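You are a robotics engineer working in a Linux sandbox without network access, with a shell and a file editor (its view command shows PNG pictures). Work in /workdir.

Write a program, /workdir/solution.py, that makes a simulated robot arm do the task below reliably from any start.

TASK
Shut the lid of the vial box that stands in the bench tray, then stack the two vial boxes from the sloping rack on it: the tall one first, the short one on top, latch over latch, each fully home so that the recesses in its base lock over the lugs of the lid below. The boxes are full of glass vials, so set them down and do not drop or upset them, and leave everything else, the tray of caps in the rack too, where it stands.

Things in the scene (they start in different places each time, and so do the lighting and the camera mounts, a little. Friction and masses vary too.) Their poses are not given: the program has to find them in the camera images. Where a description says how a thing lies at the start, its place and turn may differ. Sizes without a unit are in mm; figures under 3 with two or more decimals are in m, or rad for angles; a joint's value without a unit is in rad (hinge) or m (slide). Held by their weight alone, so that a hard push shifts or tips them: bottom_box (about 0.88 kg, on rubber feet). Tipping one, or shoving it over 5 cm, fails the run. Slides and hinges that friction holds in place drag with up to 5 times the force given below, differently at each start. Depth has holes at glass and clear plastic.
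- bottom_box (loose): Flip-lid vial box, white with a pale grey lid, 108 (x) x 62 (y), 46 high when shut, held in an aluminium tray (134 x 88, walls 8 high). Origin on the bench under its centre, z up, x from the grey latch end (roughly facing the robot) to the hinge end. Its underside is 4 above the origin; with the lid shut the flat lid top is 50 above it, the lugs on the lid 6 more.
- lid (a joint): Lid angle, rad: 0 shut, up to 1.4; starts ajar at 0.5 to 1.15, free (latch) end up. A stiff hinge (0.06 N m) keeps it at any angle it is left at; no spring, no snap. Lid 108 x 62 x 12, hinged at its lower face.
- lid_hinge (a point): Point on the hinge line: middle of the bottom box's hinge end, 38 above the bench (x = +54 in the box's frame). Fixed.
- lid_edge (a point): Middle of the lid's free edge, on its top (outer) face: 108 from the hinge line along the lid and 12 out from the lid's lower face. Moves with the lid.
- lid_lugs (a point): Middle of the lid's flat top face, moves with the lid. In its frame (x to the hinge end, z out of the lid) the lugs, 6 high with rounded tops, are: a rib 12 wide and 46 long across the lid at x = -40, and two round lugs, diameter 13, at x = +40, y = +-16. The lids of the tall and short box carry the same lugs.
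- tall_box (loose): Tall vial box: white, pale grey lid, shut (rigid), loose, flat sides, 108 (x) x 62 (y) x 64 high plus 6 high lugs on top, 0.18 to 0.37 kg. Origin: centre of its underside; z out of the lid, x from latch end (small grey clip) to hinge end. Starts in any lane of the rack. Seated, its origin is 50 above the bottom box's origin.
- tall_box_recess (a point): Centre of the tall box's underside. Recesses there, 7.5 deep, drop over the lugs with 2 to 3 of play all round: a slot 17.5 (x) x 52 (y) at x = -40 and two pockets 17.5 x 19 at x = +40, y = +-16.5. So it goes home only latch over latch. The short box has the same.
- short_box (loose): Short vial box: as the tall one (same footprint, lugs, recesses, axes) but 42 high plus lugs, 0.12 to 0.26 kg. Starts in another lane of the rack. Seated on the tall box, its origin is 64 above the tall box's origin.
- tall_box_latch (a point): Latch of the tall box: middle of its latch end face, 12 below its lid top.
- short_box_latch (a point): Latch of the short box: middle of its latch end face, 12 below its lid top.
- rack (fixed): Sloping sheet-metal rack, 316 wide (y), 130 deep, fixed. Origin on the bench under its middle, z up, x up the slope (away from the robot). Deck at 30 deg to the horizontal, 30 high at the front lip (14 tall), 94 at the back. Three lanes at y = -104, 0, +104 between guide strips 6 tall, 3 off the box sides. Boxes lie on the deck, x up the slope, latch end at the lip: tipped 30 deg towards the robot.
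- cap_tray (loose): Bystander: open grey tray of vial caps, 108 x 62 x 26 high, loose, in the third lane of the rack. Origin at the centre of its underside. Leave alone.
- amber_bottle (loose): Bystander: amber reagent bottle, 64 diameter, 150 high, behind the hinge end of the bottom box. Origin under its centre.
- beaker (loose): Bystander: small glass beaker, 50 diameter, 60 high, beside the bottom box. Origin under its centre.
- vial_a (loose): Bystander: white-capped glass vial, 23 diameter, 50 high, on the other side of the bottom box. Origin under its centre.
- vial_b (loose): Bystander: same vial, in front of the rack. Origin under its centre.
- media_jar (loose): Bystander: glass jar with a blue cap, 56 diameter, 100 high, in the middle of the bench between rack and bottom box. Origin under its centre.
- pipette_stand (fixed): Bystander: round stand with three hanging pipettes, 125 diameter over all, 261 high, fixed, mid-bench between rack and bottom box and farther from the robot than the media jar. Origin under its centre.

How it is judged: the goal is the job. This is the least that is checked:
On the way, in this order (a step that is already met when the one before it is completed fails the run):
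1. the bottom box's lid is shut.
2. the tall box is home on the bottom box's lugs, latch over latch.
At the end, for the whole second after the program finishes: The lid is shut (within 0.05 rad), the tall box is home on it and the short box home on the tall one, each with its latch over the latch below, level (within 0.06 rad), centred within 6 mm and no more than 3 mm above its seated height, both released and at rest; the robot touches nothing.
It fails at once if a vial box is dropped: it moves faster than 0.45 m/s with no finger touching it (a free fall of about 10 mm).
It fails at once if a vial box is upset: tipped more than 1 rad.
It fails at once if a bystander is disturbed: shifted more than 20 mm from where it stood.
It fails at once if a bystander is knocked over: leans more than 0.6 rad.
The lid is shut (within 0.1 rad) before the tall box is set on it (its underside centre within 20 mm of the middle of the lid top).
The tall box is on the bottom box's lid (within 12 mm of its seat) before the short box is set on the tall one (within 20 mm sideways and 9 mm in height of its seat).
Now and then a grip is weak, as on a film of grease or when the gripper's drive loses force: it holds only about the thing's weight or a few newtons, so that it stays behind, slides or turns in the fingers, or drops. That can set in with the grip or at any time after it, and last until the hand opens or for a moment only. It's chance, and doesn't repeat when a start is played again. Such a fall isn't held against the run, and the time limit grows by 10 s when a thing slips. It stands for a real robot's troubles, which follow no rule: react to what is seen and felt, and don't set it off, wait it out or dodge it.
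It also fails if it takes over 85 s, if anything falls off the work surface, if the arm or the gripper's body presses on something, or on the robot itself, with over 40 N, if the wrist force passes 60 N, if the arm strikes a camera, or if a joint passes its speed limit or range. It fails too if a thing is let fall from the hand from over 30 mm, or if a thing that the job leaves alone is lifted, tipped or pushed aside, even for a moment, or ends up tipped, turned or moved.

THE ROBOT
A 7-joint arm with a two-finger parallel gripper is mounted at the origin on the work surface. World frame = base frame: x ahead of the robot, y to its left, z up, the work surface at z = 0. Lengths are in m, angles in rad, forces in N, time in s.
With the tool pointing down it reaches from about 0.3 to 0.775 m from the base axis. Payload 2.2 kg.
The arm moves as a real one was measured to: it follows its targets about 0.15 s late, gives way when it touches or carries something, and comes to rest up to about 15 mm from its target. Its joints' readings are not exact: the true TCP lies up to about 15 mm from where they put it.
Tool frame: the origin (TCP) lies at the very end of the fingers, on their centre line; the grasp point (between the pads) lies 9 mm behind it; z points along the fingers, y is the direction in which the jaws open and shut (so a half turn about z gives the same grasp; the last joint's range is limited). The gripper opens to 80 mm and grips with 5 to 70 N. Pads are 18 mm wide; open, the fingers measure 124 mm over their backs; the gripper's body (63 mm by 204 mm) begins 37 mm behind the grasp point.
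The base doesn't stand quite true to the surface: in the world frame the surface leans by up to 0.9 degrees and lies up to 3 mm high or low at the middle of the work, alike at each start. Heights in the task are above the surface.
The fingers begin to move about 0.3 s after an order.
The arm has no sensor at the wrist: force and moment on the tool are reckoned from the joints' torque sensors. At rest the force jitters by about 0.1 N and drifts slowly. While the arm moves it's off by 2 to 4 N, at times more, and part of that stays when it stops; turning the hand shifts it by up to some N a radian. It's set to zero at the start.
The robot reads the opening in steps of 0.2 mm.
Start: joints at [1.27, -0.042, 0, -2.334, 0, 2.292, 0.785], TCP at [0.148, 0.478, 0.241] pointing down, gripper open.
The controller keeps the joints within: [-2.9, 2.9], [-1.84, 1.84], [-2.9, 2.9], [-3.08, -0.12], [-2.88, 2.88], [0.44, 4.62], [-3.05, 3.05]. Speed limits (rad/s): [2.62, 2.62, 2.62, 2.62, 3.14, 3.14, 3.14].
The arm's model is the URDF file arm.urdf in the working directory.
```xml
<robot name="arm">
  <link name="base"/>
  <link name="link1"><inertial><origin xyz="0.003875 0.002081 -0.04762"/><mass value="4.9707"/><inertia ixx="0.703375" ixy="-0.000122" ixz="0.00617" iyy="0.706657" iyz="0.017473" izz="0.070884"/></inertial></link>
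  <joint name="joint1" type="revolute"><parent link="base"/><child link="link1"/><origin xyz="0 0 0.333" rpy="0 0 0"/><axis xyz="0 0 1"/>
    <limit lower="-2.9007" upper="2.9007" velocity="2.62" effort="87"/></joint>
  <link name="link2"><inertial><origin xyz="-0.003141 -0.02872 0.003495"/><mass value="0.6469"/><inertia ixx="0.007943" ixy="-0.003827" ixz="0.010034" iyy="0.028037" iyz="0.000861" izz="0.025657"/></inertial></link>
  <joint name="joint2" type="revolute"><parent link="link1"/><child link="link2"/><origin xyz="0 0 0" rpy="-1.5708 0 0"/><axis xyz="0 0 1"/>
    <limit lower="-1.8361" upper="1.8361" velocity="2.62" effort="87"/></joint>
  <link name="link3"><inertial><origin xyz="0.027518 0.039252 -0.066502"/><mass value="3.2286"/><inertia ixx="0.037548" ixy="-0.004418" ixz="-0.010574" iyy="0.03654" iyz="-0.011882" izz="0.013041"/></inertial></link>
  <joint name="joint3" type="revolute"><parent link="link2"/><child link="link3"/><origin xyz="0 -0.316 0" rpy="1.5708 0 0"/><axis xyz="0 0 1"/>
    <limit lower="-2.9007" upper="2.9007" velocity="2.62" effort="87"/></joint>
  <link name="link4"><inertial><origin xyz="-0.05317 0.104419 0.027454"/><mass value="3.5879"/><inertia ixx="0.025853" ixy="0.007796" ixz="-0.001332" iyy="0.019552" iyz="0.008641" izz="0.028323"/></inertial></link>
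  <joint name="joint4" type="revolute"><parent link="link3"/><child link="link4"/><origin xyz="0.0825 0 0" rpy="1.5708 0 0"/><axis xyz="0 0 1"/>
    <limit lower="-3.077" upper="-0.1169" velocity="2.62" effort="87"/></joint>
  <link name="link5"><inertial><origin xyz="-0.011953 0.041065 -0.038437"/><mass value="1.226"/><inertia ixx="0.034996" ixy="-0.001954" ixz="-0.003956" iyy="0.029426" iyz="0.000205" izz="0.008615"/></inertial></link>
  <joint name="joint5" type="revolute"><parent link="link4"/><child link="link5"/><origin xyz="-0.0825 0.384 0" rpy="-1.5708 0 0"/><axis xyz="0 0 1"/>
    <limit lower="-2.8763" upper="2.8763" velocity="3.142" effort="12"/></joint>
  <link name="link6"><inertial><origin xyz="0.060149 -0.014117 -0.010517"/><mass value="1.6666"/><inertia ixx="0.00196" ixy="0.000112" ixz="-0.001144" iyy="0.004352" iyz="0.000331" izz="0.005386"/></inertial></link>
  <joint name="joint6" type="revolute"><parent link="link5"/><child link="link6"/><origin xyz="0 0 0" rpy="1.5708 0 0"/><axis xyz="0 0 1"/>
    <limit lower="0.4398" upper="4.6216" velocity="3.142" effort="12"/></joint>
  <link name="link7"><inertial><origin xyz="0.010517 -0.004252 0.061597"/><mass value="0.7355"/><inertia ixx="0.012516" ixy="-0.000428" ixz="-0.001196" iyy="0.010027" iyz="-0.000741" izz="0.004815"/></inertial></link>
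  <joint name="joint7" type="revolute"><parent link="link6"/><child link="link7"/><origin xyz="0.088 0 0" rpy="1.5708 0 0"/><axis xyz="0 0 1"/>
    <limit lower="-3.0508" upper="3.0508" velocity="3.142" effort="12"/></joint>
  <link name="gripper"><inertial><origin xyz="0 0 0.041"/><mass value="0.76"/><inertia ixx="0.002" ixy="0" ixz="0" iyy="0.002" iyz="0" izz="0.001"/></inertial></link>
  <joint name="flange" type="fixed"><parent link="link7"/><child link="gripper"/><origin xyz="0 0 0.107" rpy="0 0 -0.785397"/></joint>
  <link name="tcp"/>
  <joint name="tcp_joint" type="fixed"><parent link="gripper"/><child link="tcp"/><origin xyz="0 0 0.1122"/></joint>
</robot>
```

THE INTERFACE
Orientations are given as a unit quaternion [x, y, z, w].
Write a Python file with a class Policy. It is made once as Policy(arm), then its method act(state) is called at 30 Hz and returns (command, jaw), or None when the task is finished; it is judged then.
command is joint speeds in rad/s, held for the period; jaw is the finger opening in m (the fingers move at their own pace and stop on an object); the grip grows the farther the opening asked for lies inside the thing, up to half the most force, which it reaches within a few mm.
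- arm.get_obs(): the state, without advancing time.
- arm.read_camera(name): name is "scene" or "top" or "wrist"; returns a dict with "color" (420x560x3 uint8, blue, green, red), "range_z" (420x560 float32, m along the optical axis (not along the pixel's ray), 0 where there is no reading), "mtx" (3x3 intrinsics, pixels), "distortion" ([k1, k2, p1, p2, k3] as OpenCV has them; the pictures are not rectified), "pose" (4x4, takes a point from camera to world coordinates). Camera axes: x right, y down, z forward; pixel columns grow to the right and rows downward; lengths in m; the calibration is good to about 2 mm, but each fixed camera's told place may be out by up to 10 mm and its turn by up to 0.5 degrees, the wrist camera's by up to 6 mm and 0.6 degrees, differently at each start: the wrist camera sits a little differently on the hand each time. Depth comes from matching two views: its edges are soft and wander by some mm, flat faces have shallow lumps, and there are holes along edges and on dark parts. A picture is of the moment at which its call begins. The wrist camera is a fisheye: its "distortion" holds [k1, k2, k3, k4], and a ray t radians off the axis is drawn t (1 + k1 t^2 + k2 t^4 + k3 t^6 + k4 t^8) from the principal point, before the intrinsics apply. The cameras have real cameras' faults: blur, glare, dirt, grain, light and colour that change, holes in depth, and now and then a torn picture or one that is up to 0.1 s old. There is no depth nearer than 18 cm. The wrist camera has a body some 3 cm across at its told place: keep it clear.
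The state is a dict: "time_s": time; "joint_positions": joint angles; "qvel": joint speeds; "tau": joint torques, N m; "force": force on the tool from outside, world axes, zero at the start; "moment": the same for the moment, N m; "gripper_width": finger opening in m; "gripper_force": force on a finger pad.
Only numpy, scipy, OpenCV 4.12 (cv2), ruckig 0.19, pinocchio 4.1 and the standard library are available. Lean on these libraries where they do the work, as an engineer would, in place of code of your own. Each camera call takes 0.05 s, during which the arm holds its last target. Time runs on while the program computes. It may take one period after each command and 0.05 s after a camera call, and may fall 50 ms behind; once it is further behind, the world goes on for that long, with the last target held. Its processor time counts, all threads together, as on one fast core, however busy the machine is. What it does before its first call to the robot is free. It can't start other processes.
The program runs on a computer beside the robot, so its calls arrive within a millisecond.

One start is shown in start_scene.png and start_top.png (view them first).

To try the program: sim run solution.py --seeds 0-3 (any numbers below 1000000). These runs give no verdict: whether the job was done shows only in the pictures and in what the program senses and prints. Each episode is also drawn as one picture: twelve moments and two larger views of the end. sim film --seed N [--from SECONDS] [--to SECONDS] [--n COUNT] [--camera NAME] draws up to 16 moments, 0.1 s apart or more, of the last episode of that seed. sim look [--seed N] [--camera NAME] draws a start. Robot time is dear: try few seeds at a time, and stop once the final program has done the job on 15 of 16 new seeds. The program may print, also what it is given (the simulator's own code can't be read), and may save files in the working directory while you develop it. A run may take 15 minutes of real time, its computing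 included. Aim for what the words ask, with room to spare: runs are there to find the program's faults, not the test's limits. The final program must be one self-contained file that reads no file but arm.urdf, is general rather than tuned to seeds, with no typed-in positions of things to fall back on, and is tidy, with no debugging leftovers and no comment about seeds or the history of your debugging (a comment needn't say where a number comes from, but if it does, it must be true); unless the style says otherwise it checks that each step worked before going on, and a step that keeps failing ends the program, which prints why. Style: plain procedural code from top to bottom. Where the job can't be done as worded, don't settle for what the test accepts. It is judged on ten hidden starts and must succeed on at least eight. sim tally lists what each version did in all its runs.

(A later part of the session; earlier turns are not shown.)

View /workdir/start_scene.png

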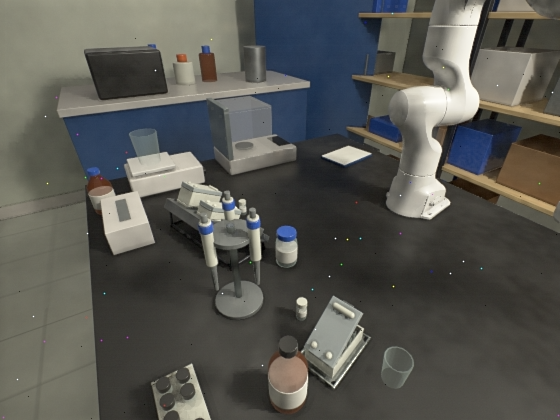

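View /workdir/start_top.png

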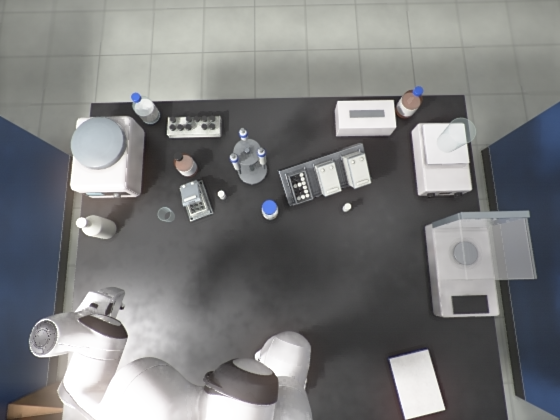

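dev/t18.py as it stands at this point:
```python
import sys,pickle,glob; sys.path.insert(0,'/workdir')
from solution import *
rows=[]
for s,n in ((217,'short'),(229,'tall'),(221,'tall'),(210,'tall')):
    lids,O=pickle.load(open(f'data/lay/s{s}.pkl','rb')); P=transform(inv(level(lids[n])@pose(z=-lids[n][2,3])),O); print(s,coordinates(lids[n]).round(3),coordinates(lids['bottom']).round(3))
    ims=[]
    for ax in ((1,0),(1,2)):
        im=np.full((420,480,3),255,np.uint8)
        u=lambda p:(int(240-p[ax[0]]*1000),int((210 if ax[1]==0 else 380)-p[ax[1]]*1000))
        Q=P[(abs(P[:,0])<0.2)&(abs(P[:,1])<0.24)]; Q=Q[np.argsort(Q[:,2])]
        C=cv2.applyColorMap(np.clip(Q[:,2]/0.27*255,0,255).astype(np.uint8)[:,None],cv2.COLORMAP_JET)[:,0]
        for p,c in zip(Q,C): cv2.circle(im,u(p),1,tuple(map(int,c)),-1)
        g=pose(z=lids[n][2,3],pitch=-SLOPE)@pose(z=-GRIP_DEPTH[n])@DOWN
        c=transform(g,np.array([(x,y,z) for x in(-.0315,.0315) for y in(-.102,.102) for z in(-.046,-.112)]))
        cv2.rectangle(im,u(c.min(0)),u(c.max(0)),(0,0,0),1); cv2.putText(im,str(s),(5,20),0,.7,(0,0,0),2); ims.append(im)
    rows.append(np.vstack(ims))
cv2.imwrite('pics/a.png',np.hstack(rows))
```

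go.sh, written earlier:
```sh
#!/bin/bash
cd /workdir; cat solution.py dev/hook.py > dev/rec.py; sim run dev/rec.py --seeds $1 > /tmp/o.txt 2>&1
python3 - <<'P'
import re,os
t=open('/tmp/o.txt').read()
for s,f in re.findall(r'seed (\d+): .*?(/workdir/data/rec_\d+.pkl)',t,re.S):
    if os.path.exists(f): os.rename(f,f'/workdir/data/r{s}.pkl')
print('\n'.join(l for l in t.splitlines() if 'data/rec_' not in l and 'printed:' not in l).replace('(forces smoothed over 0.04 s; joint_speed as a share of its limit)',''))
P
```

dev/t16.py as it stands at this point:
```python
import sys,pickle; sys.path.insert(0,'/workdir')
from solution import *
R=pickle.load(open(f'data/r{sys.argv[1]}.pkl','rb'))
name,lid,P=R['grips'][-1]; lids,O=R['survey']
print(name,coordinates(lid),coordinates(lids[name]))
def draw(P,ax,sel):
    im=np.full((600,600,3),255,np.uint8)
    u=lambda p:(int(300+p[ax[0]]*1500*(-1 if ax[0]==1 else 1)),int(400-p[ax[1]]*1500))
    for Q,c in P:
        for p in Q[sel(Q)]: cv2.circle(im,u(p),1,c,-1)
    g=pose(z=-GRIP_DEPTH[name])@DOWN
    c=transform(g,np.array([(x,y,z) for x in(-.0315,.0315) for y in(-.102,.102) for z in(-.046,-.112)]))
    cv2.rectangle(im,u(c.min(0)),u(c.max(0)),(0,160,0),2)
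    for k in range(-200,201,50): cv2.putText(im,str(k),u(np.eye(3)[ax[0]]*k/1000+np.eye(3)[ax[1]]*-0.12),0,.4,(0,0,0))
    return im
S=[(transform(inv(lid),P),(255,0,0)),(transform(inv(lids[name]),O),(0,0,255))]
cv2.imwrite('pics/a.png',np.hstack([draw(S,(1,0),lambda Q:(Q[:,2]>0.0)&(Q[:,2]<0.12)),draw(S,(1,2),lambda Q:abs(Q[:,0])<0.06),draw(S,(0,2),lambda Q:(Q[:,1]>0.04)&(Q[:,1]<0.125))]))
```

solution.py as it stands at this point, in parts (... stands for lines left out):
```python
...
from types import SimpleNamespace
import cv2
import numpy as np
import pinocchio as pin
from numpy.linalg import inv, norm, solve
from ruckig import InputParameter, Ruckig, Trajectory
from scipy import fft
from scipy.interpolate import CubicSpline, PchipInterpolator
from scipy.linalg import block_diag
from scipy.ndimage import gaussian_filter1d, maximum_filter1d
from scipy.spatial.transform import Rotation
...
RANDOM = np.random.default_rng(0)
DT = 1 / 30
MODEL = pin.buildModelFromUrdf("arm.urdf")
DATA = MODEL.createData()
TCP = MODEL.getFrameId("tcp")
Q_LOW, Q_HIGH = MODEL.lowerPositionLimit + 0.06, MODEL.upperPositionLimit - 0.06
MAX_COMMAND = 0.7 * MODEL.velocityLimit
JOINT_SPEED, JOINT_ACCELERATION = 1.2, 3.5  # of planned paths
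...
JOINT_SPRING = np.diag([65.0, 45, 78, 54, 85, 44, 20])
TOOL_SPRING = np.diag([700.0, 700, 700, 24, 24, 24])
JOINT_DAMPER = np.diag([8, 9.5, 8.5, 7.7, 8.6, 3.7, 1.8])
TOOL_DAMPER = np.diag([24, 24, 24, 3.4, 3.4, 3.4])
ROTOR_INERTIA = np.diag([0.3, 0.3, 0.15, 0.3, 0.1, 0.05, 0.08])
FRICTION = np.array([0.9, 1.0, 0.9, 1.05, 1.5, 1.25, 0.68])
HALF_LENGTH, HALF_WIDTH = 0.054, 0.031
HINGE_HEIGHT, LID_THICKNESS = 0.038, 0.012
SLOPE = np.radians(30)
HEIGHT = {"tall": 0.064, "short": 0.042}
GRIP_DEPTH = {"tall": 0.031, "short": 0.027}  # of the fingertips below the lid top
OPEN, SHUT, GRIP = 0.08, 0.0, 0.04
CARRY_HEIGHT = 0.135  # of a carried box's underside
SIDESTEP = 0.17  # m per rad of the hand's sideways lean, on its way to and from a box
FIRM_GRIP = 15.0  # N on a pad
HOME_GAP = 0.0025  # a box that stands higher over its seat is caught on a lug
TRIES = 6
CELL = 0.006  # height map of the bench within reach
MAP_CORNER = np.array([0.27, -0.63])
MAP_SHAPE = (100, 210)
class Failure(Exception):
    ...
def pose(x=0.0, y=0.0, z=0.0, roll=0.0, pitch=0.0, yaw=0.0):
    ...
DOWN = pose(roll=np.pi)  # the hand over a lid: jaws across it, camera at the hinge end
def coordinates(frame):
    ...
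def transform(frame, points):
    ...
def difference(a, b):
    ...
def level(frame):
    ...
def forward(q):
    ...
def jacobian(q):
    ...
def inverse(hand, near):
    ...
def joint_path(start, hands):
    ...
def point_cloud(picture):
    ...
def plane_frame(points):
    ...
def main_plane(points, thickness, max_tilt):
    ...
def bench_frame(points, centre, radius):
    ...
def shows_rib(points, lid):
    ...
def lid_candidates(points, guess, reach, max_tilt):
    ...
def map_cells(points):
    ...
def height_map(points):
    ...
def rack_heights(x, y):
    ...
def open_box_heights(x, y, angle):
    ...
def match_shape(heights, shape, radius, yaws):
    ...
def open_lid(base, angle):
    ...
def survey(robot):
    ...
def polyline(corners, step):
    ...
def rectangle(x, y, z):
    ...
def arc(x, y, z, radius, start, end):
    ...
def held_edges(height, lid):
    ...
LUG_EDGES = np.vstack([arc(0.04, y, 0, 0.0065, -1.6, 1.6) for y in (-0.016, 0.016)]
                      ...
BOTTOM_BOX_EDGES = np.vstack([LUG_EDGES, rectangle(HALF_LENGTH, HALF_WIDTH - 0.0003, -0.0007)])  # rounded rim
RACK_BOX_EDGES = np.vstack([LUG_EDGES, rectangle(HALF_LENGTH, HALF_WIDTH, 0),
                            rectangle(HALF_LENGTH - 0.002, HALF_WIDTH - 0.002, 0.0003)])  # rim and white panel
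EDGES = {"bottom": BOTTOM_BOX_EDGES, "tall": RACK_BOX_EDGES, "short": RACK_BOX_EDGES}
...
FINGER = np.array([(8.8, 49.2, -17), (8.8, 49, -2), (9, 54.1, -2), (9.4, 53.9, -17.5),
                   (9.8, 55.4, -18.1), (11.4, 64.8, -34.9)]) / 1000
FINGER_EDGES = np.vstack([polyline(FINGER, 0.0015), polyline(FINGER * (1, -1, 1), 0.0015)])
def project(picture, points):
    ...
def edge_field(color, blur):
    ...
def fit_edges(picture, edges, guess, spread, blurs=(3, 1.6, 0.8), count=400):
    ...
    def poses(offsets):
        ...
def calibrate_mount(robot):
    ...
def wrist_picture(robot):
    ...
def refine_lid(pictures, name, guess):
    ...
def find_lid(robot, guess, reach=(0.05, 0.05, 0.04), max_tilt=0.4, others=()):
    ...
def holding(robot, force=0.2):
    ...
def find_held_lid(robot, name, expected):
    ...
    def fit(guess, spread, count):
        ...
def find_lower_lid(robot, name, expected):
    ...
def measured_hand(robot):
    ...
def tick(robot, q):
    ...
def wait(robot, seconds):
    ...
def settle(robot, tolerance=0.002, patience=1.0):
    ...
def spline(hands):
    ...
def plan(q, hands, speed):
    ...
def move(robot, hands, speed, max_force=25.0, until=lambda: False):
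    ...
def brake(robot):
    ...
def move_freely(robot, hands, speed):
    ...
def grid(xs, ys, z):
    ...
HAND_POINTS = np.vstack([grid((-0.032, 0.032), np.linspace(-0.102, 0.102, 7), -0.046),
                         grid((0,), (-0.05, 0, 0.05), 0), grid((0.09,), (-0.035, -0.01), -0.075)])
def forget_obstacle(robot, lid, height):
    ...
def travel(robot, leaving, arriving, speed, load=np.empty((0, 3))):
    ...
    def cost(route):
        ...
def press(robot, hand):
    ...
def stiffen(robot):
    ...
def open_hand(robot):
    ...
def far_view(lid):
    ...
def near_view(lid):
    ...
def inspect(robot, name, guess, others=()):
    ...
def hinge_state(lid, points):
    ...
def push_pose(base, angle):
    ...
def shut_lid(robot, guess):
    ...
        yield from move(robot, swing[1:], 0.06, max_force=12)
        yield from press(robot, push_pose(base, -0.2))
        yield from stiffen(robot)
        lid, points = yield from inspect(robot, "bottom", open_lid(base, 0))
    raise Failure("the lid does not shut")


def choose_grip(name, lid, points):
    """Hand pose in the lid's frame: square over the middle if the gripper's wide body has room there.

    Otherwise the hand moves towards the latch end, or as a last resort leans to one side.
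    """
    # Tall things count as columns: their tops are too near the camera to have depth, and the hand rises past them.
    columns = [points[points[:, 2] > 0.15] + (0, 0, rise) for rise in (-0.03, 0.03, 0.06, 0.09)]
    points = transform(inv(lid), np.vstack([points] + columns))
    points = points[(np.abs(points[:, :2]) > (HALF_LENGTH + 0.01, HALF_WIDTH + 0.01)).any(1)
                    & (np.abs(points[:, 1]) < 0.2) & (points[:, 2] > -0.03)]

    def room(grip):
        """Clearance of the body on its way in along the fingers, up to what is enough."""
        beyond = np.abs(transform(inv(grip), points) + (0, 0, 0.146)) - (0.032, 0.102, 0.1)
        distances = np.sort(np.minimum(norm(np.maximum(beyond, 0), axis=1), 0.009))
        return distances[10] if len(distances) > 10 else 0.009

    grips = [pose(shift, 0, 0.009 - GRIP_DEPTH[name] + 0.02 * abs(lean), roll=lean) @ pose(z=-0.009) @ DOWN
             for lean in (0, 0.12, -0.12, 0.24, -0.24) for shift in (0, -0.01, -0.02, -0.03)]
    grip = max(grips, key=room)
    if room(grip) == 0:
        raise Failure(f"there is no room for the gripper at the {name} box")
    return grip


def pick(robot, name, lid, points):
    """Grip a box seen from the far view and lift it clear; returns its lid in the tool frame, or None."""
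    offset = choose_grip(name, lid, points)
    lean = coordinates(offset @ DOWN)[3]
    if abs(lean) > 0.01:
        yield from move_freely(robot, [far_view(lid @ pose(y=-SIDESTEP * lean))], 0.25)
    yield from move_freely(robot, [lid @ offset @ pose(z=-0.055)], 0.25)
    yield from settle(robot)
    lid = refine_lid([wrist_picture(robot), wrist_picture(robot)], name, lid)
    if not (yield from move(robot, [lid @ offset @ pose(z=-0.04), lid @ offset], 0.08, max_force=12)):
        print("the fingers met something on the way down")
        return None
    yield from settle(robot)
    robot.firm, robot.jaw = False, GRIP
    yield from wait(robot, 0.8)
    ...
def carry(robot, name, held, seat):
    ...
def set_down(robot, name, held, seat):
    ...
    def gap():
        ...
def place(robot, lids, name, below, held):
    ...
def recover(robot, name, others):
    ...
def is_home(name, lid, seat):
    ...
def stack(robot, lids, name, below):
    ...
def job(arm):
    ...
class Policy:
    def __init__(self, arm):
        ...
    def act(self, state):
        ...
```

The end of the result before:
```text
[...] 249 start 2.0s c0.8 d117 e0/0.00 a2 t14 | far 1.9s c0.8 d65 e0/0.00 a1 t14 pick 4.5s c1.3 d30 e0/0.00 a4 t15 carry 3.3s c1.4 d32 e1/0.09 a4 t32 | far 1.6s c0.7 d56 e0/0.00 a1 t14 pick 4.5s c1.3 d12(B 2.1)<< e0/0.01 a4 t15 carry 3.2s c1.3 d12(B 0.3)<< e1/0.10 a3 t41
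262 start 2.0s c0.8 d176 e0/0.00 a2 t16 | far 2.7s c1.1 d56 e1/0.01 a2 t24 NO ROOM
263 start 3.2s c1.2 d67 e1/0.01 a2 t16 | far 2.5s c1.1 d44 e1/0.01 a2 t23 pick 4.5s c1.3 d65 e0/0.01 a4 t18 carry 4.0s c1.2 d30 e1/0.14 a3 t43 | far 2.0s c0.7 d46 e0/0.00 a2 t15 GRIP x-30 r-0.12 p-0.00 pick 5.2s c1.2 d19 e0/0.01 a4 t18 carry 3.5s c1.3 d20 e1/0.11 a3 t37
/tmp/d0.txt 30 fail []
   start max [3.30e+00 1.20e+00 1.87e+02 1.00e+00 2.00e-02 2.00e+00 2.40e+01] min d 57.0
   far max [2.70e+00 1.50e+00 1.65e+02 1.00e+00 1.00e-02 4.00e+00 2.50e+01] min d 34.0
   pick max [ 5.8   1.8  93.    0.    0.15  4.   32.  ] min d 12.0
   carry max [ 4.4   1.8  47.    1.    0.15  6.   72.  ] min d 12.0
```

```bash
cd /workdir && sed -i "s/for s,n in .*/for s,n in ((262,'tall'),(263,'short'),(249,'short')):/" dev/t18.py; python3 dev/t18.py
```

View /workdir/pics/a.png

```text
262 [ 0.5   -0.423  0.112 -0.    -0.524  0.5  ] [0.518 0.293 0.089 0.    0.95  0.15 ]
263 [ 0.58   0.144  0.093  0.    -0.524  0.32 ] [ 0.578 -0.338  0.076  0.     0.55  -0.15 ]
249 [ 0.594 -0.066  0.093  0.    -0.524 -0.34 ] [ 0.544  0.273  0.084  0.     0.75  -0.15 ]
```

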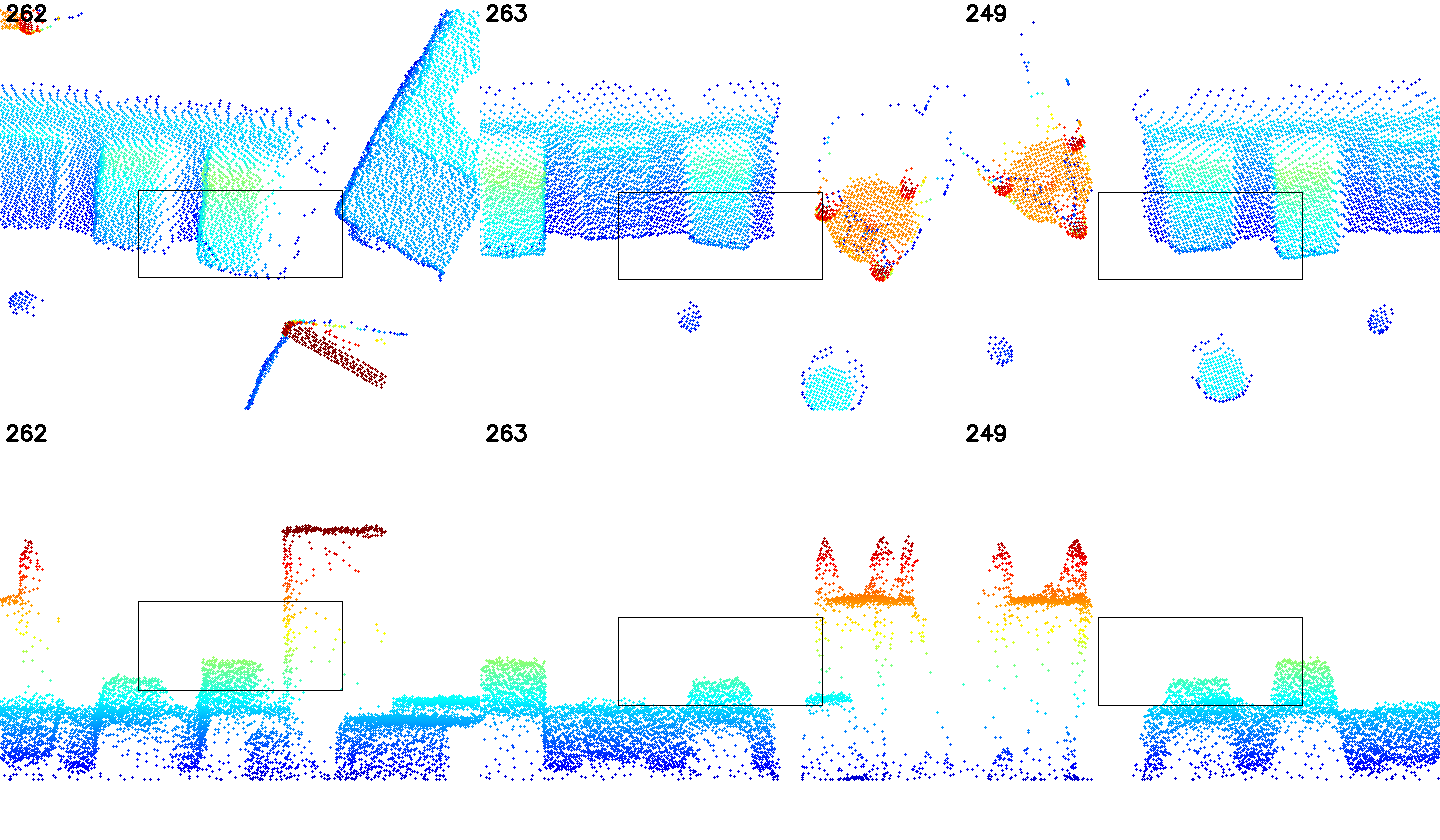

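```bash
cd /workdir && python3 - <<'E'
s=open('solution.py').read()
def rep(a,b):
    global s
    assert s.count(a)==1,a
    s=s.replace(a,b)
rep('''        """Clearance of the body on its way in along the fingers, up to what is enough."""
        beyond = np.abs(transform(inv(grip), points) + (0, 0, 0.146)) - (0.032, 0.102, 0.1)
        distances = np.sort(np.minimum(norm(np.maximum(beyond, 0), axis=1), 0.009))
        return distances[10] if len(distances) > 10 else 0.009
''','''        """Clearance of the body and the wrist on their way in, up to what is enough; stray points don't count."""
        local = transform(inv(grip), points)
        distances = np.minimum(*(norm(np.maximum(np.abs(local + (0, 0, back)) - size, 0), axis=1)
                                 for back, size in ((0.111, (0.032, 0.102, 0.065)), (0.22, (0.045, 0.045, 0.05)))))
        return min(np.sort(distances)[10], 0.009) if len(distances) > 10 else 0.009
''')
open('solution.py','w').write(s)
E
OMP_NUM_THREADS=1 python3 dev/t19.py 262 263 106 233 217 229 235 218 249 | sed 's/start[^|]*|//; s/ e[0-9]*\/[0-9.]* a[0-9]* t[0-9]*//g'; dev/go.sh 262; dev/go.sh 263
```

```text
262  far 2.7s c1.1 d56 GRIP x0 r-0.12 p-0.00 pick 5.0s c1.3 d13(B 1.5)<< carry 4.1s c1.1 d17 | far 2.4s c1.1 d63 pick 4.6s c1.3 d46 carry 3.7s c1.2 d40
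263  far 2.5s c1.1 d44 pick 4.5s c1.3 d65 carry 4.0s c1.2 d30 | far 2.0s c0.7 d46 GRIP x-30 r-0.12 p-0.00 pick 5.2s c1.2 d19 carry 3.5s c1.3 d20
106  far 1.8s c0.8 d47 pick 4.5s c1.2 d34 carry 3.3s c1.3 d32 | far 1.6s c0.8 d49 GRIP x0 r0.24 p-0.00 pick 5.3s c1.3 d10(B 5.1)<< carry 3.0s c1.3 d10(B 0.0)<<
233  far 2.3s c1.1 d40 pick 4.6s c1.6 d34 carry 3.7s c1.3 d31 | far 1.9s c0.8 d46 GRIP x-30 r-0.00 p-0.00 pick 4.6s c1.2 d19 carry 3.6s c1.3 d19
217  far 2.0s c1.0 d55 pick 4.6s c1.3 d64 carry 3.4s c1.5 d31 | far 2.5s c0.9 d70 GRIP x-10 r-0.00 p-0.00 pick 4.3s c1.3 d10(B 3.5)<< carry 3.9s c1.1 d19
229  far 1.9s c1.2 d114 pick 5.0s c1.4 d10(B 4.2)<< carry 3.1s c1.7 d27 | far 2.0s c1.2 d87 pick 4.4s c1.3 d38 carry 3.1s c1.2 d37
235  far 2.1s c0.9 d80 pick 4.6s c1.3 d31 carry 3.5s c1.2 d30 | far 2.3s c0.8 d78 pick 4.5s c1.3 d10(B 3.6)<< carry 3.6s c1.2 d19
218  far 1.6s c0.8 d41 pick 4.5s c1.3 d10(B 3.7)<< carry 3.0s c1.4 d14(B 0.3)<< | far 1.9s c0.8 d76 pick 4.4s c1.3 d48 carry 3.1s c1.3 d39
249  far 1.9s c0.8 d65 pick 4.5s c1.3 d30 carry 3.3s c1.4 d32 | far 1.6s c0.7 d56 pick 4.5s c1.3 d12(B 2.1)<< carry 3.2s c1.3 d12(B 0.3)<<
seed 262: ran (13.89 s, 0.68 s of it while the program computed)
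  peaks : {'wrist_N': 14.68, 'joint_speed': 0.35}
      2.6 lid angle 0.833 rad
      9.6 lid angle -0.001 rad
     12.6 stopped: there is no room for the gripper at the tall box
seed 262 drawn, picture: /workdir/pics/film_121_262.png
1 run
seed 263: ran (51.42 s, 2.25 s of it while the program computed)
  peaks : {'wrist_N': 12.89, 'joint_speed': 0.44}
      3.7 lid angle 0.520 rad
     10.2 lid angle -0.001 rad
     13.0 DEV grip [  0.   0. -31.  -0.  -0.   0.]
     23.6 DEV lower [-0.  -0.8 -0.   0.1 -0.  -3.9] score 1.13 0.10s
     27.5 the tall box stands 0.7 mm over its seat
     30.7 tall box: 1.1, -2.7, 0.8 mm from its seat, tilted 0.002, turned 0.001 rad
     32.9 DEV grip [ -20.   -2.  -22. -240.   -0.    0.]
     43.3 DEV lower [ 0.8  2.   0.   0.1 -0.  -2.7] score 1.27 0.11s
     46.6 the short box stands -1.1 mm over its seat
     50.1 short box: 0.7, -1.5, -0.2 mm from its seat, tilted 0.002, turned -0.003 rad
     50.1 done: the lid is shut and both boxes are home
seed 263 drawn, picture: /workdir/pics/film_122_263.png
1 run
```

```bash
cd /workdir && sed -i 's/lambda Q:(Q\[:,2\]>0.0)&(Q\[:,2\]<0.12)/lambda Q:(Q[:,2]>0.01)/; s/lambda Q:abs(Q\[:,0\])<0.06/lambda Q:abs(Q[:,0])<0.045/; s/(Q\[:,1\]>0.04)&(Q\[:,1\]<0.125)/abs(Q[:,1]+0.07)<0.04/' dev/t16.py && python3 dev/t16.py 262
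```

View /workdir/pics/a.png

View /workdir/pics/film_121_262.png

```text
tall [ 0.49286414 -0.44044609  0.11907475 -0.04865809 -0.51462862  0.4397486 ] [ 4.92990606e-01 -4.23657628e-01  1.12425626e-01  2.77555756e-17
 -5.23598776e-01  4.40000000e-01]
```

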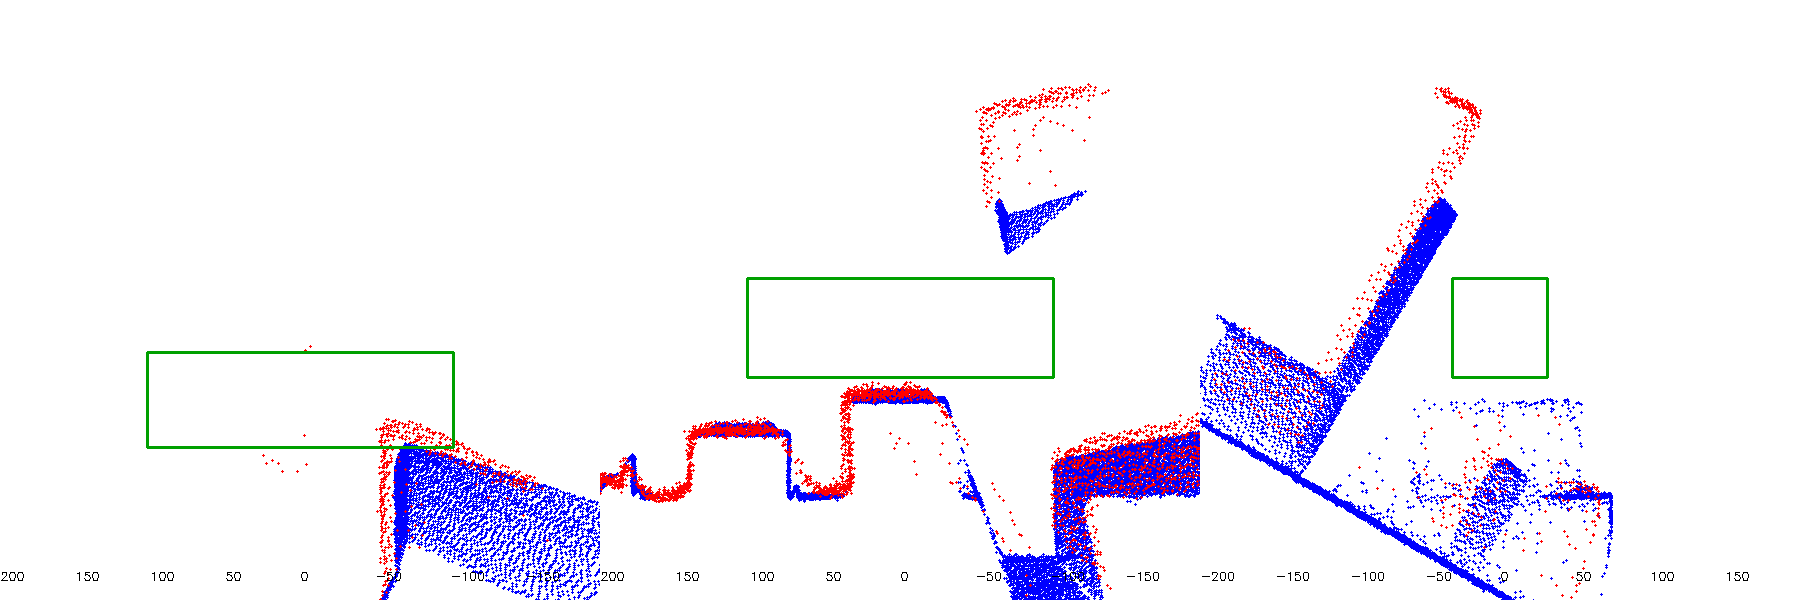

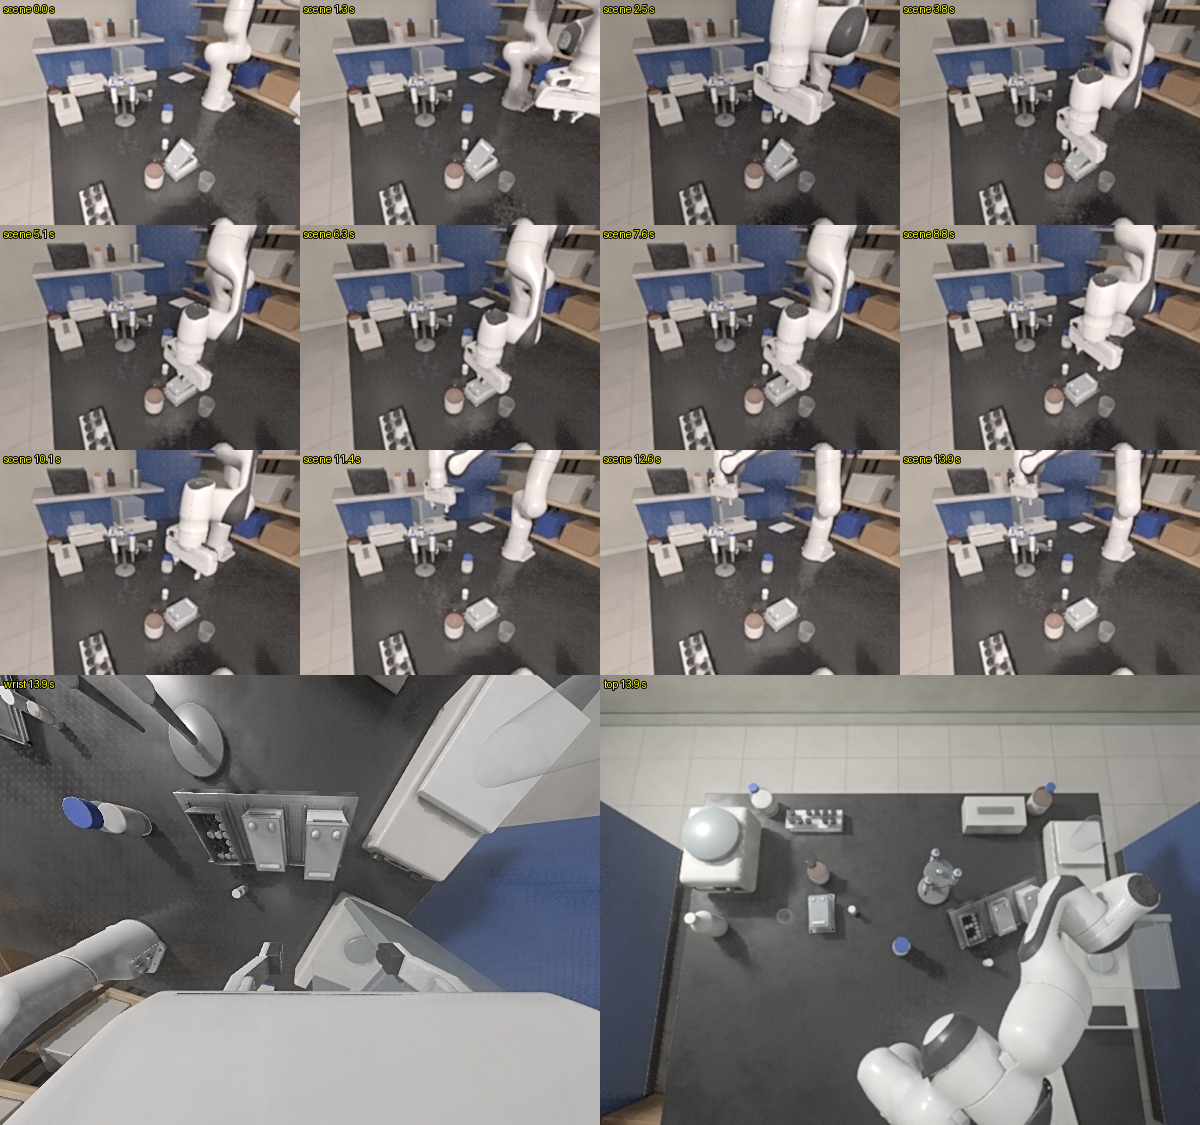

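```bash
cd /workdir && cat > dev/t23.py <<'E'
import sys,pickle; sys.path.insert(0,'/workdir')
from solution import *
for s in (262,263,106,233):
  name,lid,P=pickle.load(open(f'data/r{s}.pkl','rb'))['grips'][-1]; print(s)
  for rises in ((-0.03,0.03,0.06,0.09),(-0.03,0.03,0.06)):
    points=transform(inv(lid),np.vstack([P]+[P[P[:,2]>0.15]+(0,0,r) for r in rises]))
    points=points[(np.abs(points[:, :2]) > (HALF_LENGTH + 0.01, HALF_WIDTH + 0.01)).any(1)&(np.abs(points[:, 1]) < 0.2) & (points[:, 2] > -0.03)]
    print(' ',len(points),'top seen %.3f'%P[norm(P[:,:2]-lid[:2,3],axis=1)<0.16][:,2].max())
    for lean in (0,0.12,-0.12,0.24,-0.24):
        o=[]
        for shift in (0.02,0.01,0,-0.01,-0.02,-0.03):
            g=pose(shift, 0, 0.009 - GRIP_DEPTH[name] + 0.02 * abs(lean), roll=lean) @ pose(z=-0.009) @ DOWN; l=transform(inv(g),points)
            o.append('/'.join('%3.0f'%(1000*np.sort(norm(np.maximum(np.abs(l+(0,0,b))-sz,0),axis=1))[10]) for b,sz in ((0.106,(0.032,0.102,0.06)),(0.22,(0.045,0.045,0.05)))))
        print('   %5.2f'%lean,'  '.join(o))
E
python3 dev/t23.py
```

```text
262
  35496 top seen 0.223
    0.00   9/ 21    2/ 20    0/ 20    0/ 20    0/ 20    0/ 20
    0.12  12/  0    4/  0    0/  0    0/  0    0/  0    0/  0
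   -0.12   4/ 41    0/ 40    0/ 40    0/ 40    0/ 40    0/ 40
    0.24  14/  0    6/  0    0/  0    0/  0    0/  0    0/  0
   -0.24   8/ 60    4/ 60    0/ 60    0/ 60    0/ 60    0/ 60
  32846 top seen 0.223
    0.00   9/ 21    2/ 20    0/ 20    0/ 20    0/ 20    0/ 20
    0.12  12/  0    4/  0    0/  0    0/  0    0/  0    0/  0
   -0.12   4/ 41    0/ 40    0/ 40    0/ 40    0/ 40    0/ 40
    0.24  14/  0    6/  0    0/  0    0/  0    0/  0    0/  0
   -0.24   8/ 60    4/ 60    0/ 60    0/ 60    0/ 60    0/ 60
263
  27416 top seen 0.164
    0.00   0/ 53    0/ 55    0/ 59    0/ 64    0/ 70    4/ 75
    0.12   0/ 34    0/ 38    0/ 43    0/ 49    0/ 55    3/ 61
   -0.12   0/ 73    0/ 75    0/ 78    1/ 82    2/ 87    7/ 93
    0.24   0/ 16    0/ 22    0/ 29    0/ 36    0/ 42    0/ 49
   -0.24   4/ 93    4/ 95    4/ 97    6/101   13/105   16/110
  27260 top seen 0.164
    0.00   0/ 62    0/ 62    0/ 63    0/ 66    0/ 70    4/ 75
    0.12   0/ 44    0/ 45    0/ 46    0/ 50    0/ 55    3/ 61
   -0.12   0/ 82    0/ 82    0/ 83    1/ 85    2/ 88    7/ 93
    0.24   0/ 28    0/ 28    0/ 31    0/ 36    0/ 42    0/ 49
   -0.24   4/101    4/102    4/102    6/104   13/107   16/110
106
  29058 top seen 0.177
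    0.00   0/ 46    0/ 46    0/ 46    0/ 47    0/ 50    0/ 53
    0.12   0/ 66    0/ 66    0/ 66    0/ 67    0/ 69    0/ 72
   -0.12   0/ 25    0/ 25    0/ 26    0/ 28    0/ 31    0/ 35
    0.24   4/ 86    3/ 86    3/ 86    3/ 87    3/ 89    3/ 91
   -0.24   0/  4    0/  4    0/  6    0/ 10    0/ 13    0/ 19
  28824 top seen 0.177
    0.00   0/ 49    0/ 49    0/ 49    0/ 49    0/ 50    0/ 53
    0.12   0/ 70    0/ 70    0/ 70    0/ 70    0/ 70    0/ 72
   -0.12   0/ 30    0/ 30    0/ 30    0/ 30    0/ 31    0/ 35
    0.24   4/ 90    3/ 90    3/ 90    3/ 90    3/ 91    3/ 92
   -0.24   0/ 11    0/ 11    0/ 11    0/ 11    0/ 13    0/ 19
233
  27511 top seen 0.157
    0.00   0/ 42    0/ 46    0/ 53    0/ 59    5/ 67   14/ 75
    0.12   0/ 61    0/ 64    0/ 69    7/ 75   11/ 81   15/ 88
   -0.12   0/ 26    0/ 33    0/ 41    0/ 50    4/ 58   13/ 66
    0.24   0/ 80    0/ 83    2/ 87   10/ 91   20/ 97   15/103
   -0.24   0/ 18    0/ 27    0/ 37    0/ 44    2/ 52   10/ 60
  27486 top seen 0.157
    0.00   0/ 57    0/ 58    0/ 60    0/ 64    5/ 69   14/ 75
    0.12   0/ 75    0/ 76    0/ 77    7/ 80   11/ 85   15/ 90
   -0.12   0/ 44    0/ 45    0/ 48    0/ 52    4/ 58   13/ 66
    0.24   0/ 92    0/ 93    2/ 95   10/ 98   20/101   15/105
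   -0.24   0/ 35    0/ 36    0/ 39    0/ 45    2/ 52   10/ 60
```

```bash
cd /workdir && python3 - <<'E'
s=open('solution.py').read()
def cut(a,b,new):
    global s
    i=s.index(a); j=s.index(b); s=s[:i]+new+s[j:]
cut('def choose_grip(','def pick(','''def choose_grip(name, lid, points):
    """Hand pose in the lid's frame: square over the middle if the gripper's wide body has room there.

    Otherwise the hand moves along the box, or leans to one side, as little as gives it room.
    """
    heights = transform(inv(bench_frame(points, lid[:2, 3], 0.3)), points)[:, 2]
    points = transform(inv(lid), points)
    around = ((np.abs(points[:, :2]) > (HALF_LENGTH + 0.01, HALF_WIDTH + 0.01)).any(1)
              & (norm(points, axis=1) < 0.25) & (heights > 0.02))
    # Tall things count as columns: their tops are too near the camera to have depth, and the hand rises past them.
    columns = [points[around & (heights > 0.125)] + rise * lid[2, :3] for rise in (0.025, 0.05, 0.075, 0.1)]
    points = np.vstack([points[around]] + columns)

    def room(grip):
        """Clearance of the body and the wrist on their way in, up to what is enough; stray points don't count."""
        local = transform(inv(grip), points[::2])
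        distances = np.minimum(*(norm(np.maximum(np.abs(local + (0, 0, back)) - size, 0), axis=1)
                                 for back, size in ((0.106, (0.032, 0.102, 0.06)), (0.22, (0.045, 0.045, 0.05)))))
        return min(np.sort(distances)[5], 0.01) if len(distances) > 5 else 0.01

    options = []
    for lean in (0, 0.12, -0.12, 0.24, -0.24):
        for shift in (0, -0.01, -0.02, -0.03, 0.02):
            grip = pose(shift, 0, 0.009 - GRIP_DEPTH[name] + 0.02 * abs(lean), roll=lean) @ pose(z=-0.009) @ DOWN
            clearance = room(grip)
            if clearance == 0.01 and not options:
                return grip
            if clearance > 0:
                options.append((clearance - 0.06 * abs(shift) - 0.01 * abs(lean), grip))
    if not options:
        raise Failure(f"there is no room for the gripper at the {name} box")
    return max(options, key=lambda option: option[0])[1]


''')
open('solution.py','w').write(s)
E
cat > dev/t24.py <<'E'
import sys,pickle,time; sys.path.insert(0,'/workdir')
from solution import *
np.set_printoptions(suppress=True)
for s in (262,263,106,233,210,221,224):
  for name,lid,P in pickle.load(open(f'data/r{s}.pkl','rb'))['grips']:
    t=time.process_time(); g=choose_grip(name,lid,P.astype(float)); print(s,name,(coordinates(g@DOWN)*1000).round(),'%.2fs'%(time.process_time()-t))
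E
OMP_NUM_THREADS=1 python3 dev/t24.py; dev/go.sh 262
```

```text
262 tall [ 20.   0. -31.  -0.  -0.   0.] 0.14s
263 tall [  0.   0. -31.  -0.  -0.   0.] 0.04s
263 short [ -30.   -1.  -25. -120.   -0.    0.] 0.09s
106 tall [  0.   0. -31.  -0.  -0.   0.] 0.05s
106 short [  0.   2. -22. 240.  -0.   0.] 0.08s
233 tall [  0.   0. -31.  -0.  -0.   0.] 0.05s
233 short [-30.   0. -27.  -0.  -0.   0.] 0.08s
210 tall [  0.   0. -31.  -0.  -0.   0.] 0.04s
210 short [  0.   0. -27.  -0.  -0.   0.] 0.04s
221 tall [  0.   0. -31.  -0.  -0.   0.] 0.04s
221 short [  0.   0. -27.  -0.  -0.   0.] 0.04s
224 tall [  0.   0. -31.  -0.  -0.   0.] 0.04s
224 short [  0.   0. -27.  -0.  -0.   0.] 0.04s
seed 262: stopped at 16.12 s: the arm or the gripper's body pressed on something with over 40 N (gripper body/arm wrist3 on balance_c3) (16.12 s, 1.04 s of it while the program computed)
  peaks : {'wrist_N': 42.18, 'joint_speed': 0.51}
      2.8 lid angle 0.833 rad
      9.8 lid angle -0.001 rad
     12.7 DEV grip [ 20.   0. -31.  -0.  -0.   0.]
     15.6 the fingers met something on the way down
     15.6 looking for the tall box
seed 262 drawn, picture: /workdir/pics/film_123_262.png
1 run
```

```bash
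cd /workdir && cat > dev/t25.py <<'E'
import sys,pickle,glob; sys.path.insert(0,'/workdir')
from solution import *
np.set_printoptions(precision=3,suppress=True,linewidth=200)
O=np.vstack([pickle.load(open(f,'rb'))[1] for f in sorted(glob.glob('data/lay/s*.pkl'))[:12]])
T=O[(O[:,1]<-0.43)&(O[:,2]>0.25)]; print('panel',np.percentile(T,[1,99],axis=0))
W=O[(O[:,1]<-0.43)&(O[:,0]<0.36)&(O[:,2]>0.04)]; print('side',np.percentile(W,[1,99],axis=0))
px,py,pz=np.percentile(T,98,axis=0)
def dist(p): return norm(np.maximum((p[0]-px,p[1]-py,p[2]-pz),0))
def links(q):
    pin.forwardKinematics(MODEL,DATA,q); h=forward(q); e,w,j7=(DATA.oMi[i].translation.copy() for i in (4,6,7))
    return dict(fore=min(dist(p) for p in np.linspace(e,w,8)),wrist=dist(w),j7=dist(j7),l7=min(dist(transform(h,np.array([0,0,-z]))) for z in (.12,.15,.18)))
out=[]
for f in sorted(glob.glob('data/lay/s*.pkl')):
    L,_=pickle.load(open(f,'rb'))
    for n in ('tall','short'):
        d=[links(inverse(L[n]@pose(z=z)@DOWN,np.array([0,.3,0,0,0,0,0]))) for z in (-GRIP_DEPTH[n],0.024)]
        d={k:round(min(x[k] for x in d)*1000) for k in d[0]}; out.append((min(d.values()),f[10:13],n,d,coordinates(L[n])[[0,1,5]]))
for o in sorted(out,key=lambda o:o[0])[:8]: print(*o)
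L,_=pickle.load(open('data/lay/s262.pkl','rb'))
for sh,p,r in ((0.02,0,0),(-.02,.15,0),(-.02,.3,0),(-.02,.3,-.12),(0,.3,0)):
    print(sh,p,r,[{k:round(v*1000) for k,v in links(inverse(L['tall']@pose(sh,0,-.016,r,p)@pose(z=z-.009)@DOWN,np.array([0,.3,0,0,0,0,0]))).items()} for z in (0,.055)])
E
python3 dev/t25.py
```

```text
panel [[ 0.411 -0.632  0.251]
 [ 0.441 -0.519  0.273]]
side [[ 0.269 -0.548  0.04 ]
 [ 0.359 -0.479  0.069]]
52 262 tall {'fore': 121, 'wrist': 121, 'j7': 53, 'l7': 52} [ 0.5   -0.423  0.5  ]
115 255 tall {'fore': 190, 'wrist': 190, 'j7': 120, 'l7': 115} [ 0.465 -0.411 -0.1  ]
126 235 short {'fore': 210, 'wrist': 210, 'j7': 145, 'l7': 126} [ 0.448 -0.414 -0.4  ]
140 262 short {'fore': 208, 'wrist': 208, 'j7': 140, 'l7': 146} [ 0.459 -0.326  0.5  ]
155 230 tall {'fore': 223, 'wrist': 223, 'j7': 155, 'l7': 155} [ 0.483 -0.359  0.08 ]
155 267 short {'fore': 210, 'wrist': 210, 'j7': 155, 'l7': 159} [ 0.596 -0.364  0.08 ]
156 222 short {'fore': 197, 'wrist': 197, 'j7': 156, 'l7': 171} [ 0.606 -0.31   0.68 ]
157 231 tall {'fore': 214, 'wrist': 214, 'j7': 158, 'l7': 157} [ 0.573 -0.372 -0.04 ]
0.02 0 0 [{'fore': 131, 'wrist': 131, 'j7': 63, 'l7': 70}, {'fore': 132, 'wrist': 132, 'j7': 81, 'l7': 64}]
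-0.02 0.15 0 [{'fore': 127, 'wrist': 127, 'j7': 58, 'l7': 64}, {'fore': 131, 'wrist': 131, 'j7': 79, 'l7': 60}]
-0.02 0.3 0 [{'fore': 137, 'wrist': 137, 'j7': 75, 'l7': 78}, {'fore': 149, 'wrist': 149, 'j7': 99, 'l7': 75}]
-0.02 0.3 -0.12 [{'fore': 158, 'wrist': 158, 'j7': 96, 'l7': 94}, {'fore': 169, 'wrist': 169, 'j7': 119, 'l7': 94}]
0 0.3 0 [{'fore': 145, 'wrist': 145, 'j7': 90, 'l7': 91}, {'fore': 159, 'wrist': 159, 'j7': 113, 'l7': 88}]
```

```bash
cd /workdir && python3 - <<'E'
s=open('solution.py').read()
def rep(a,b):
    global s
    assert s.count(a)==1,a
    s=s.replace(a,b)
rep("((0.106, (0.032, 0.102, 0.06)), (0.22, (0.045, 0.045, 0.05)))","((0.111, (0.032, 0.102, 0.065)), (0.22, (0.07, 0.07, 0.1)))")
rep('''        for shift in (0, -0.01, -0.02, -0.03, 0.02):
            grip = pose(shift, 0, 0.009 - GRIP_DEPTH[name] + 0.02 * abs(lean), roll=lean) @ pose(z=-0.009) @ DOWN
''','''        for shift, pitch in ((0, 0), (-0.01, 0), (-0.02, 0), (-0.03, 0), (-0.015, 0.3)):
            grip = pose(shift, 0, 0.009 - GRIP_DEPTH[name] + 0.02 * max(abs(lean), pitch), lean, pitch)
            grip = grip @ pose(z=-0.009) @ DOWN
''')
rep("0.06 * abs(shift) - 0.01 * abs(lean), grip","0.06 * abs(shift) - 0.01 * (abs(lean) + pitch), grip")
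rep("Otherwise the hand moves along the box, or leans to one side, as little as gives it room.","Otherwise the hand moves towards the latch end, leans to one side or stands more upright, as little as will do.")
open('solution.py','w').write(s)
E
OMP_NUM_THREADS=1 python3 dev/t24.py | head -8; sed -i 's/^        try: off=choose_grip(n,lid,\(.*\))$/        try: off=choose_grip(n,lid,np.vstack([\1,grid(lid[0,3]+np.linspace(-.2,.2,70),lid[1,3]+np.linspace(-.2,.2,70),0)]))/' dev/t19.py; OMP_NUM_THREADS=1 python3 dev/t19.py > /tmp/d0.txt; grep -E "GRIP|<<|FAIL|ROOM" /tmp/d0.txt | sed 's/start[^|]*|//; s/ e[0-9]*\/[0-9.]* a[0-9]* t[0-9]*//g'
```

```text
262 tall [ -18.   -1.  -25. -120.  300.    0.] 0.16s
263 tall [  0.   0. -31.  -0.  -0.   0.] 0.05s
263 short [ -30.   -1.  -25. -120.   -0.    0.] 0.09s
106 tall [  0.   0. -31.  -0.  -0.   0.] 0.05s
106 short [  0.   2. -22. 240.  -0.   0.] 0.08s
233 tall [  0.   0. -31.  -0.  -0.   0.] 0.04s
233 short [-30.   0. -27.  -0.  -0.   0.] 0.07s
210 tall [  0.   0. -31.  -0.  -0.   0.] 0.05s
217  far 2.0s c1.0 d55 pick 4.6s c1.3 d64 carry 3.4s c1.5 d31 | far 2.5s c0.9 d70 GRIP x-10 r-0.00 p-0.00 pick 4.3s c1.3 d10(B 3.5)<< carry 3.9s c1.1 d19
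218  far 1.6s c0.8 d41 pick 4.5s c1.3 d10(B 3.7)<< carry 3.0s c1.4 d14(B 0.3)<< | far 1.9s c0.8 d76 pick 4.4s c1.3 d48 carry 3.1s c1.3 d39
229  far 1.9s c1.2 d114 pick 5.0s c1.4 d10(B 4.2)<< carry 3.1s c1.7 d27 | far 2.0s c1.2 d87 pick 4.4s c1.3 d38 carry 3.1s c1.2 d37
233  far 2.3s c1.1 d40 pick 4.6s c1.6 d34 carry 3.7s c1.3 d31 | far 1.9s c0.8 d46 GRIP x-10 r-0.00 p-0.00 pick 4.5s c1.3 d9(B 2.5)<< carry 3.6s c1.3 d3(B 0.3)<<
235  far 2.1s c0.9 d80 pick 4.6s c1.3 d31 carry 3.5s c1.2 d30 | far 2.3s c0.8 d78 pick 4.5s c1.3 d10(B 3.6)<< carry 3.6s c1.2 d19
249  far 1.9s c0.8 d65 pick 4.5s c1.3 d30 carry 3.3s c1.4 d32 | far 1.6s c0.7 d56 pick 4.5s c1.3 d12(B 2.1)<< carry 3.2s c1.3 d12(B 0.3)<<
262  far 2.7s c1.1 d56 GRIP x0 r-0.24 p-0.00 pick 5.2s c1.3 d7(B 1.9)<< carry 4.1s c1.2 d20 | far 2.4s c1.1 d63 pick 4.6s c1.3 d46 carry 3.7s c1.2 d40
263  far 2.5s c1.1 d44 pick 4.5s c1.3 d65 carry 4.0s c1.2 d30 | far 2.0s c0.7 d46 GRIP x-20 r-0.00 p-0.00 pick 4.5s c1.3 d8(B 3.7)<< carry 3.5s c1.3 d4(B 0.5)<<
106  far 1.8s c0.8 d47 pick 4.5s c1.2 d34 carry 3.3s c1.3 d32 | far 1.6s c0.8 d49 GRIP x0 r0.24 p-0.00 pick 5.3s c1.3 d10(B 5.1)<< carry 3.0s c1.3 d10(B 0.0)<<
```

```bash
cd /workdir && sed -i 's/for rise in (0.025, 0.05, 0.075, 0.1)\]/for rise in (-0.03, 0.03, 0.06, 0.09)]/' solution.py && OMP_NUM_THREADS=1 python3 dev/t24.py | head -7; OMP_NUM_THREADS=1 python3 dev/t19.py 233 263 106 217 229 | sed 's/start[^|]*|//; s/ e[0-9]*\/[0-9.]* a[0-9]* t[0-9]*//g'; dev/go.sh 262
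```

```text
262 tall [ -18.   -1.  -25. -120.  300.    0.] 0.16s
263 tall [  0.   0. -31.  -0.  -0.   0.] 0.05s
263 short [ -20.   -2.  -22. -240.   -0.    0.] 0.09s
106 tall [  0.   0. -31.  -0.  -0.   0.] 0.05s
106 short [  0.   2. -22. 240.  -0.   0.] 0.09s
233 tall [  0.   0. -31.  -0.  -0.   0.] 0.06s
233 short [-30.   0. -27.  -0.  -0.   0.] 0.10s
233  far 2.3s c1.1 d40 pick 4.6s c1.6 d34 carry 3.7s c1.3 d31 | far 1.9s c0.8 d46 GRIP x-30 r-0.00 p-0.00 pick 4.6s c1.2 d19 carry 3.6s c1.3 d19
263  far 2.5s c1.1 d44 pick 4.5s c1.3 d65 carry 4.0s c1.2 d30 | far 2.0s c0.7 d46 GRIP x-30 r-0.12 p-0.00 pick 5.2s c1.2 d19 carry 3.5s c1.3 d20
106  far 1.8s c0.8 d47 pick 4.5s c1.2 d34 carry 3.3s c1.3 d32 | far 1.6s c0.8 d49 GRIP x0 r0.24 p-0.00 pick 5.3s c1.3 d10(B 5.1)<< carry 3.0s c1.3 d10(B 0.0)<<
217  far 2.0s c1.0 d55 pick 4.6s c1.3 d64 carry 3.4s c1.5 d31 | far 2.5s c0.9 d70 GRIP x-10 r-0.00 p-0.00 pick 4.3s c1.3 d10(B 3.5)<< carry 3.9s c1.1 d19
229  far 1.9s c1.2 d114 pick 5.0s c1.4 d10(B 4.2)<< carry 3.1s c1.7 d27 | far 2.0s c1.2 d87 pick 4.4s c1.3 d38 carry 3.1s c1.2 d37
seed 262: ran (51.78 s, 3.52 s of it while the program computed)
  peaks : {'wrist_N': 14.18, 'joint_speed': 0.48}
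      2.7 lid angle 0.833 rad
      9.6 lid angle -0.001 rad
     12.6 DEV grip [ -18.   -1.  -25. -120.  300.    0.]
     24.2 DEV lower [ 0.8 -0.  -0.   0.1  0.   1.1] score 1.56 0.10s
     27.8 the tall box stands 0.5 mm over its seat
     31.0 tall box: 1.1, -0.1, 0.6 mm from its seat, tilted 0.001, turned -0.009 rad
     33.6 DEV grip [  0.   0. -27.  -0.  -0.   0.]
     43.7 DEV lower [ 0.1  0.4  0.1 -0.  -0.1  0.3] score 1.12 0.12s
     47.3 the short box stands -0.7 mm over its seat
     50.5 short box: 0.6, -0.6, -0.6 mm from its seat, tilted 0.001, turned -0.002 rad
     50.5 done: the lid is shut and both boxes are home
seed 262 drawn, picture: /workdir/pics/film_124_262.png
1 run
```

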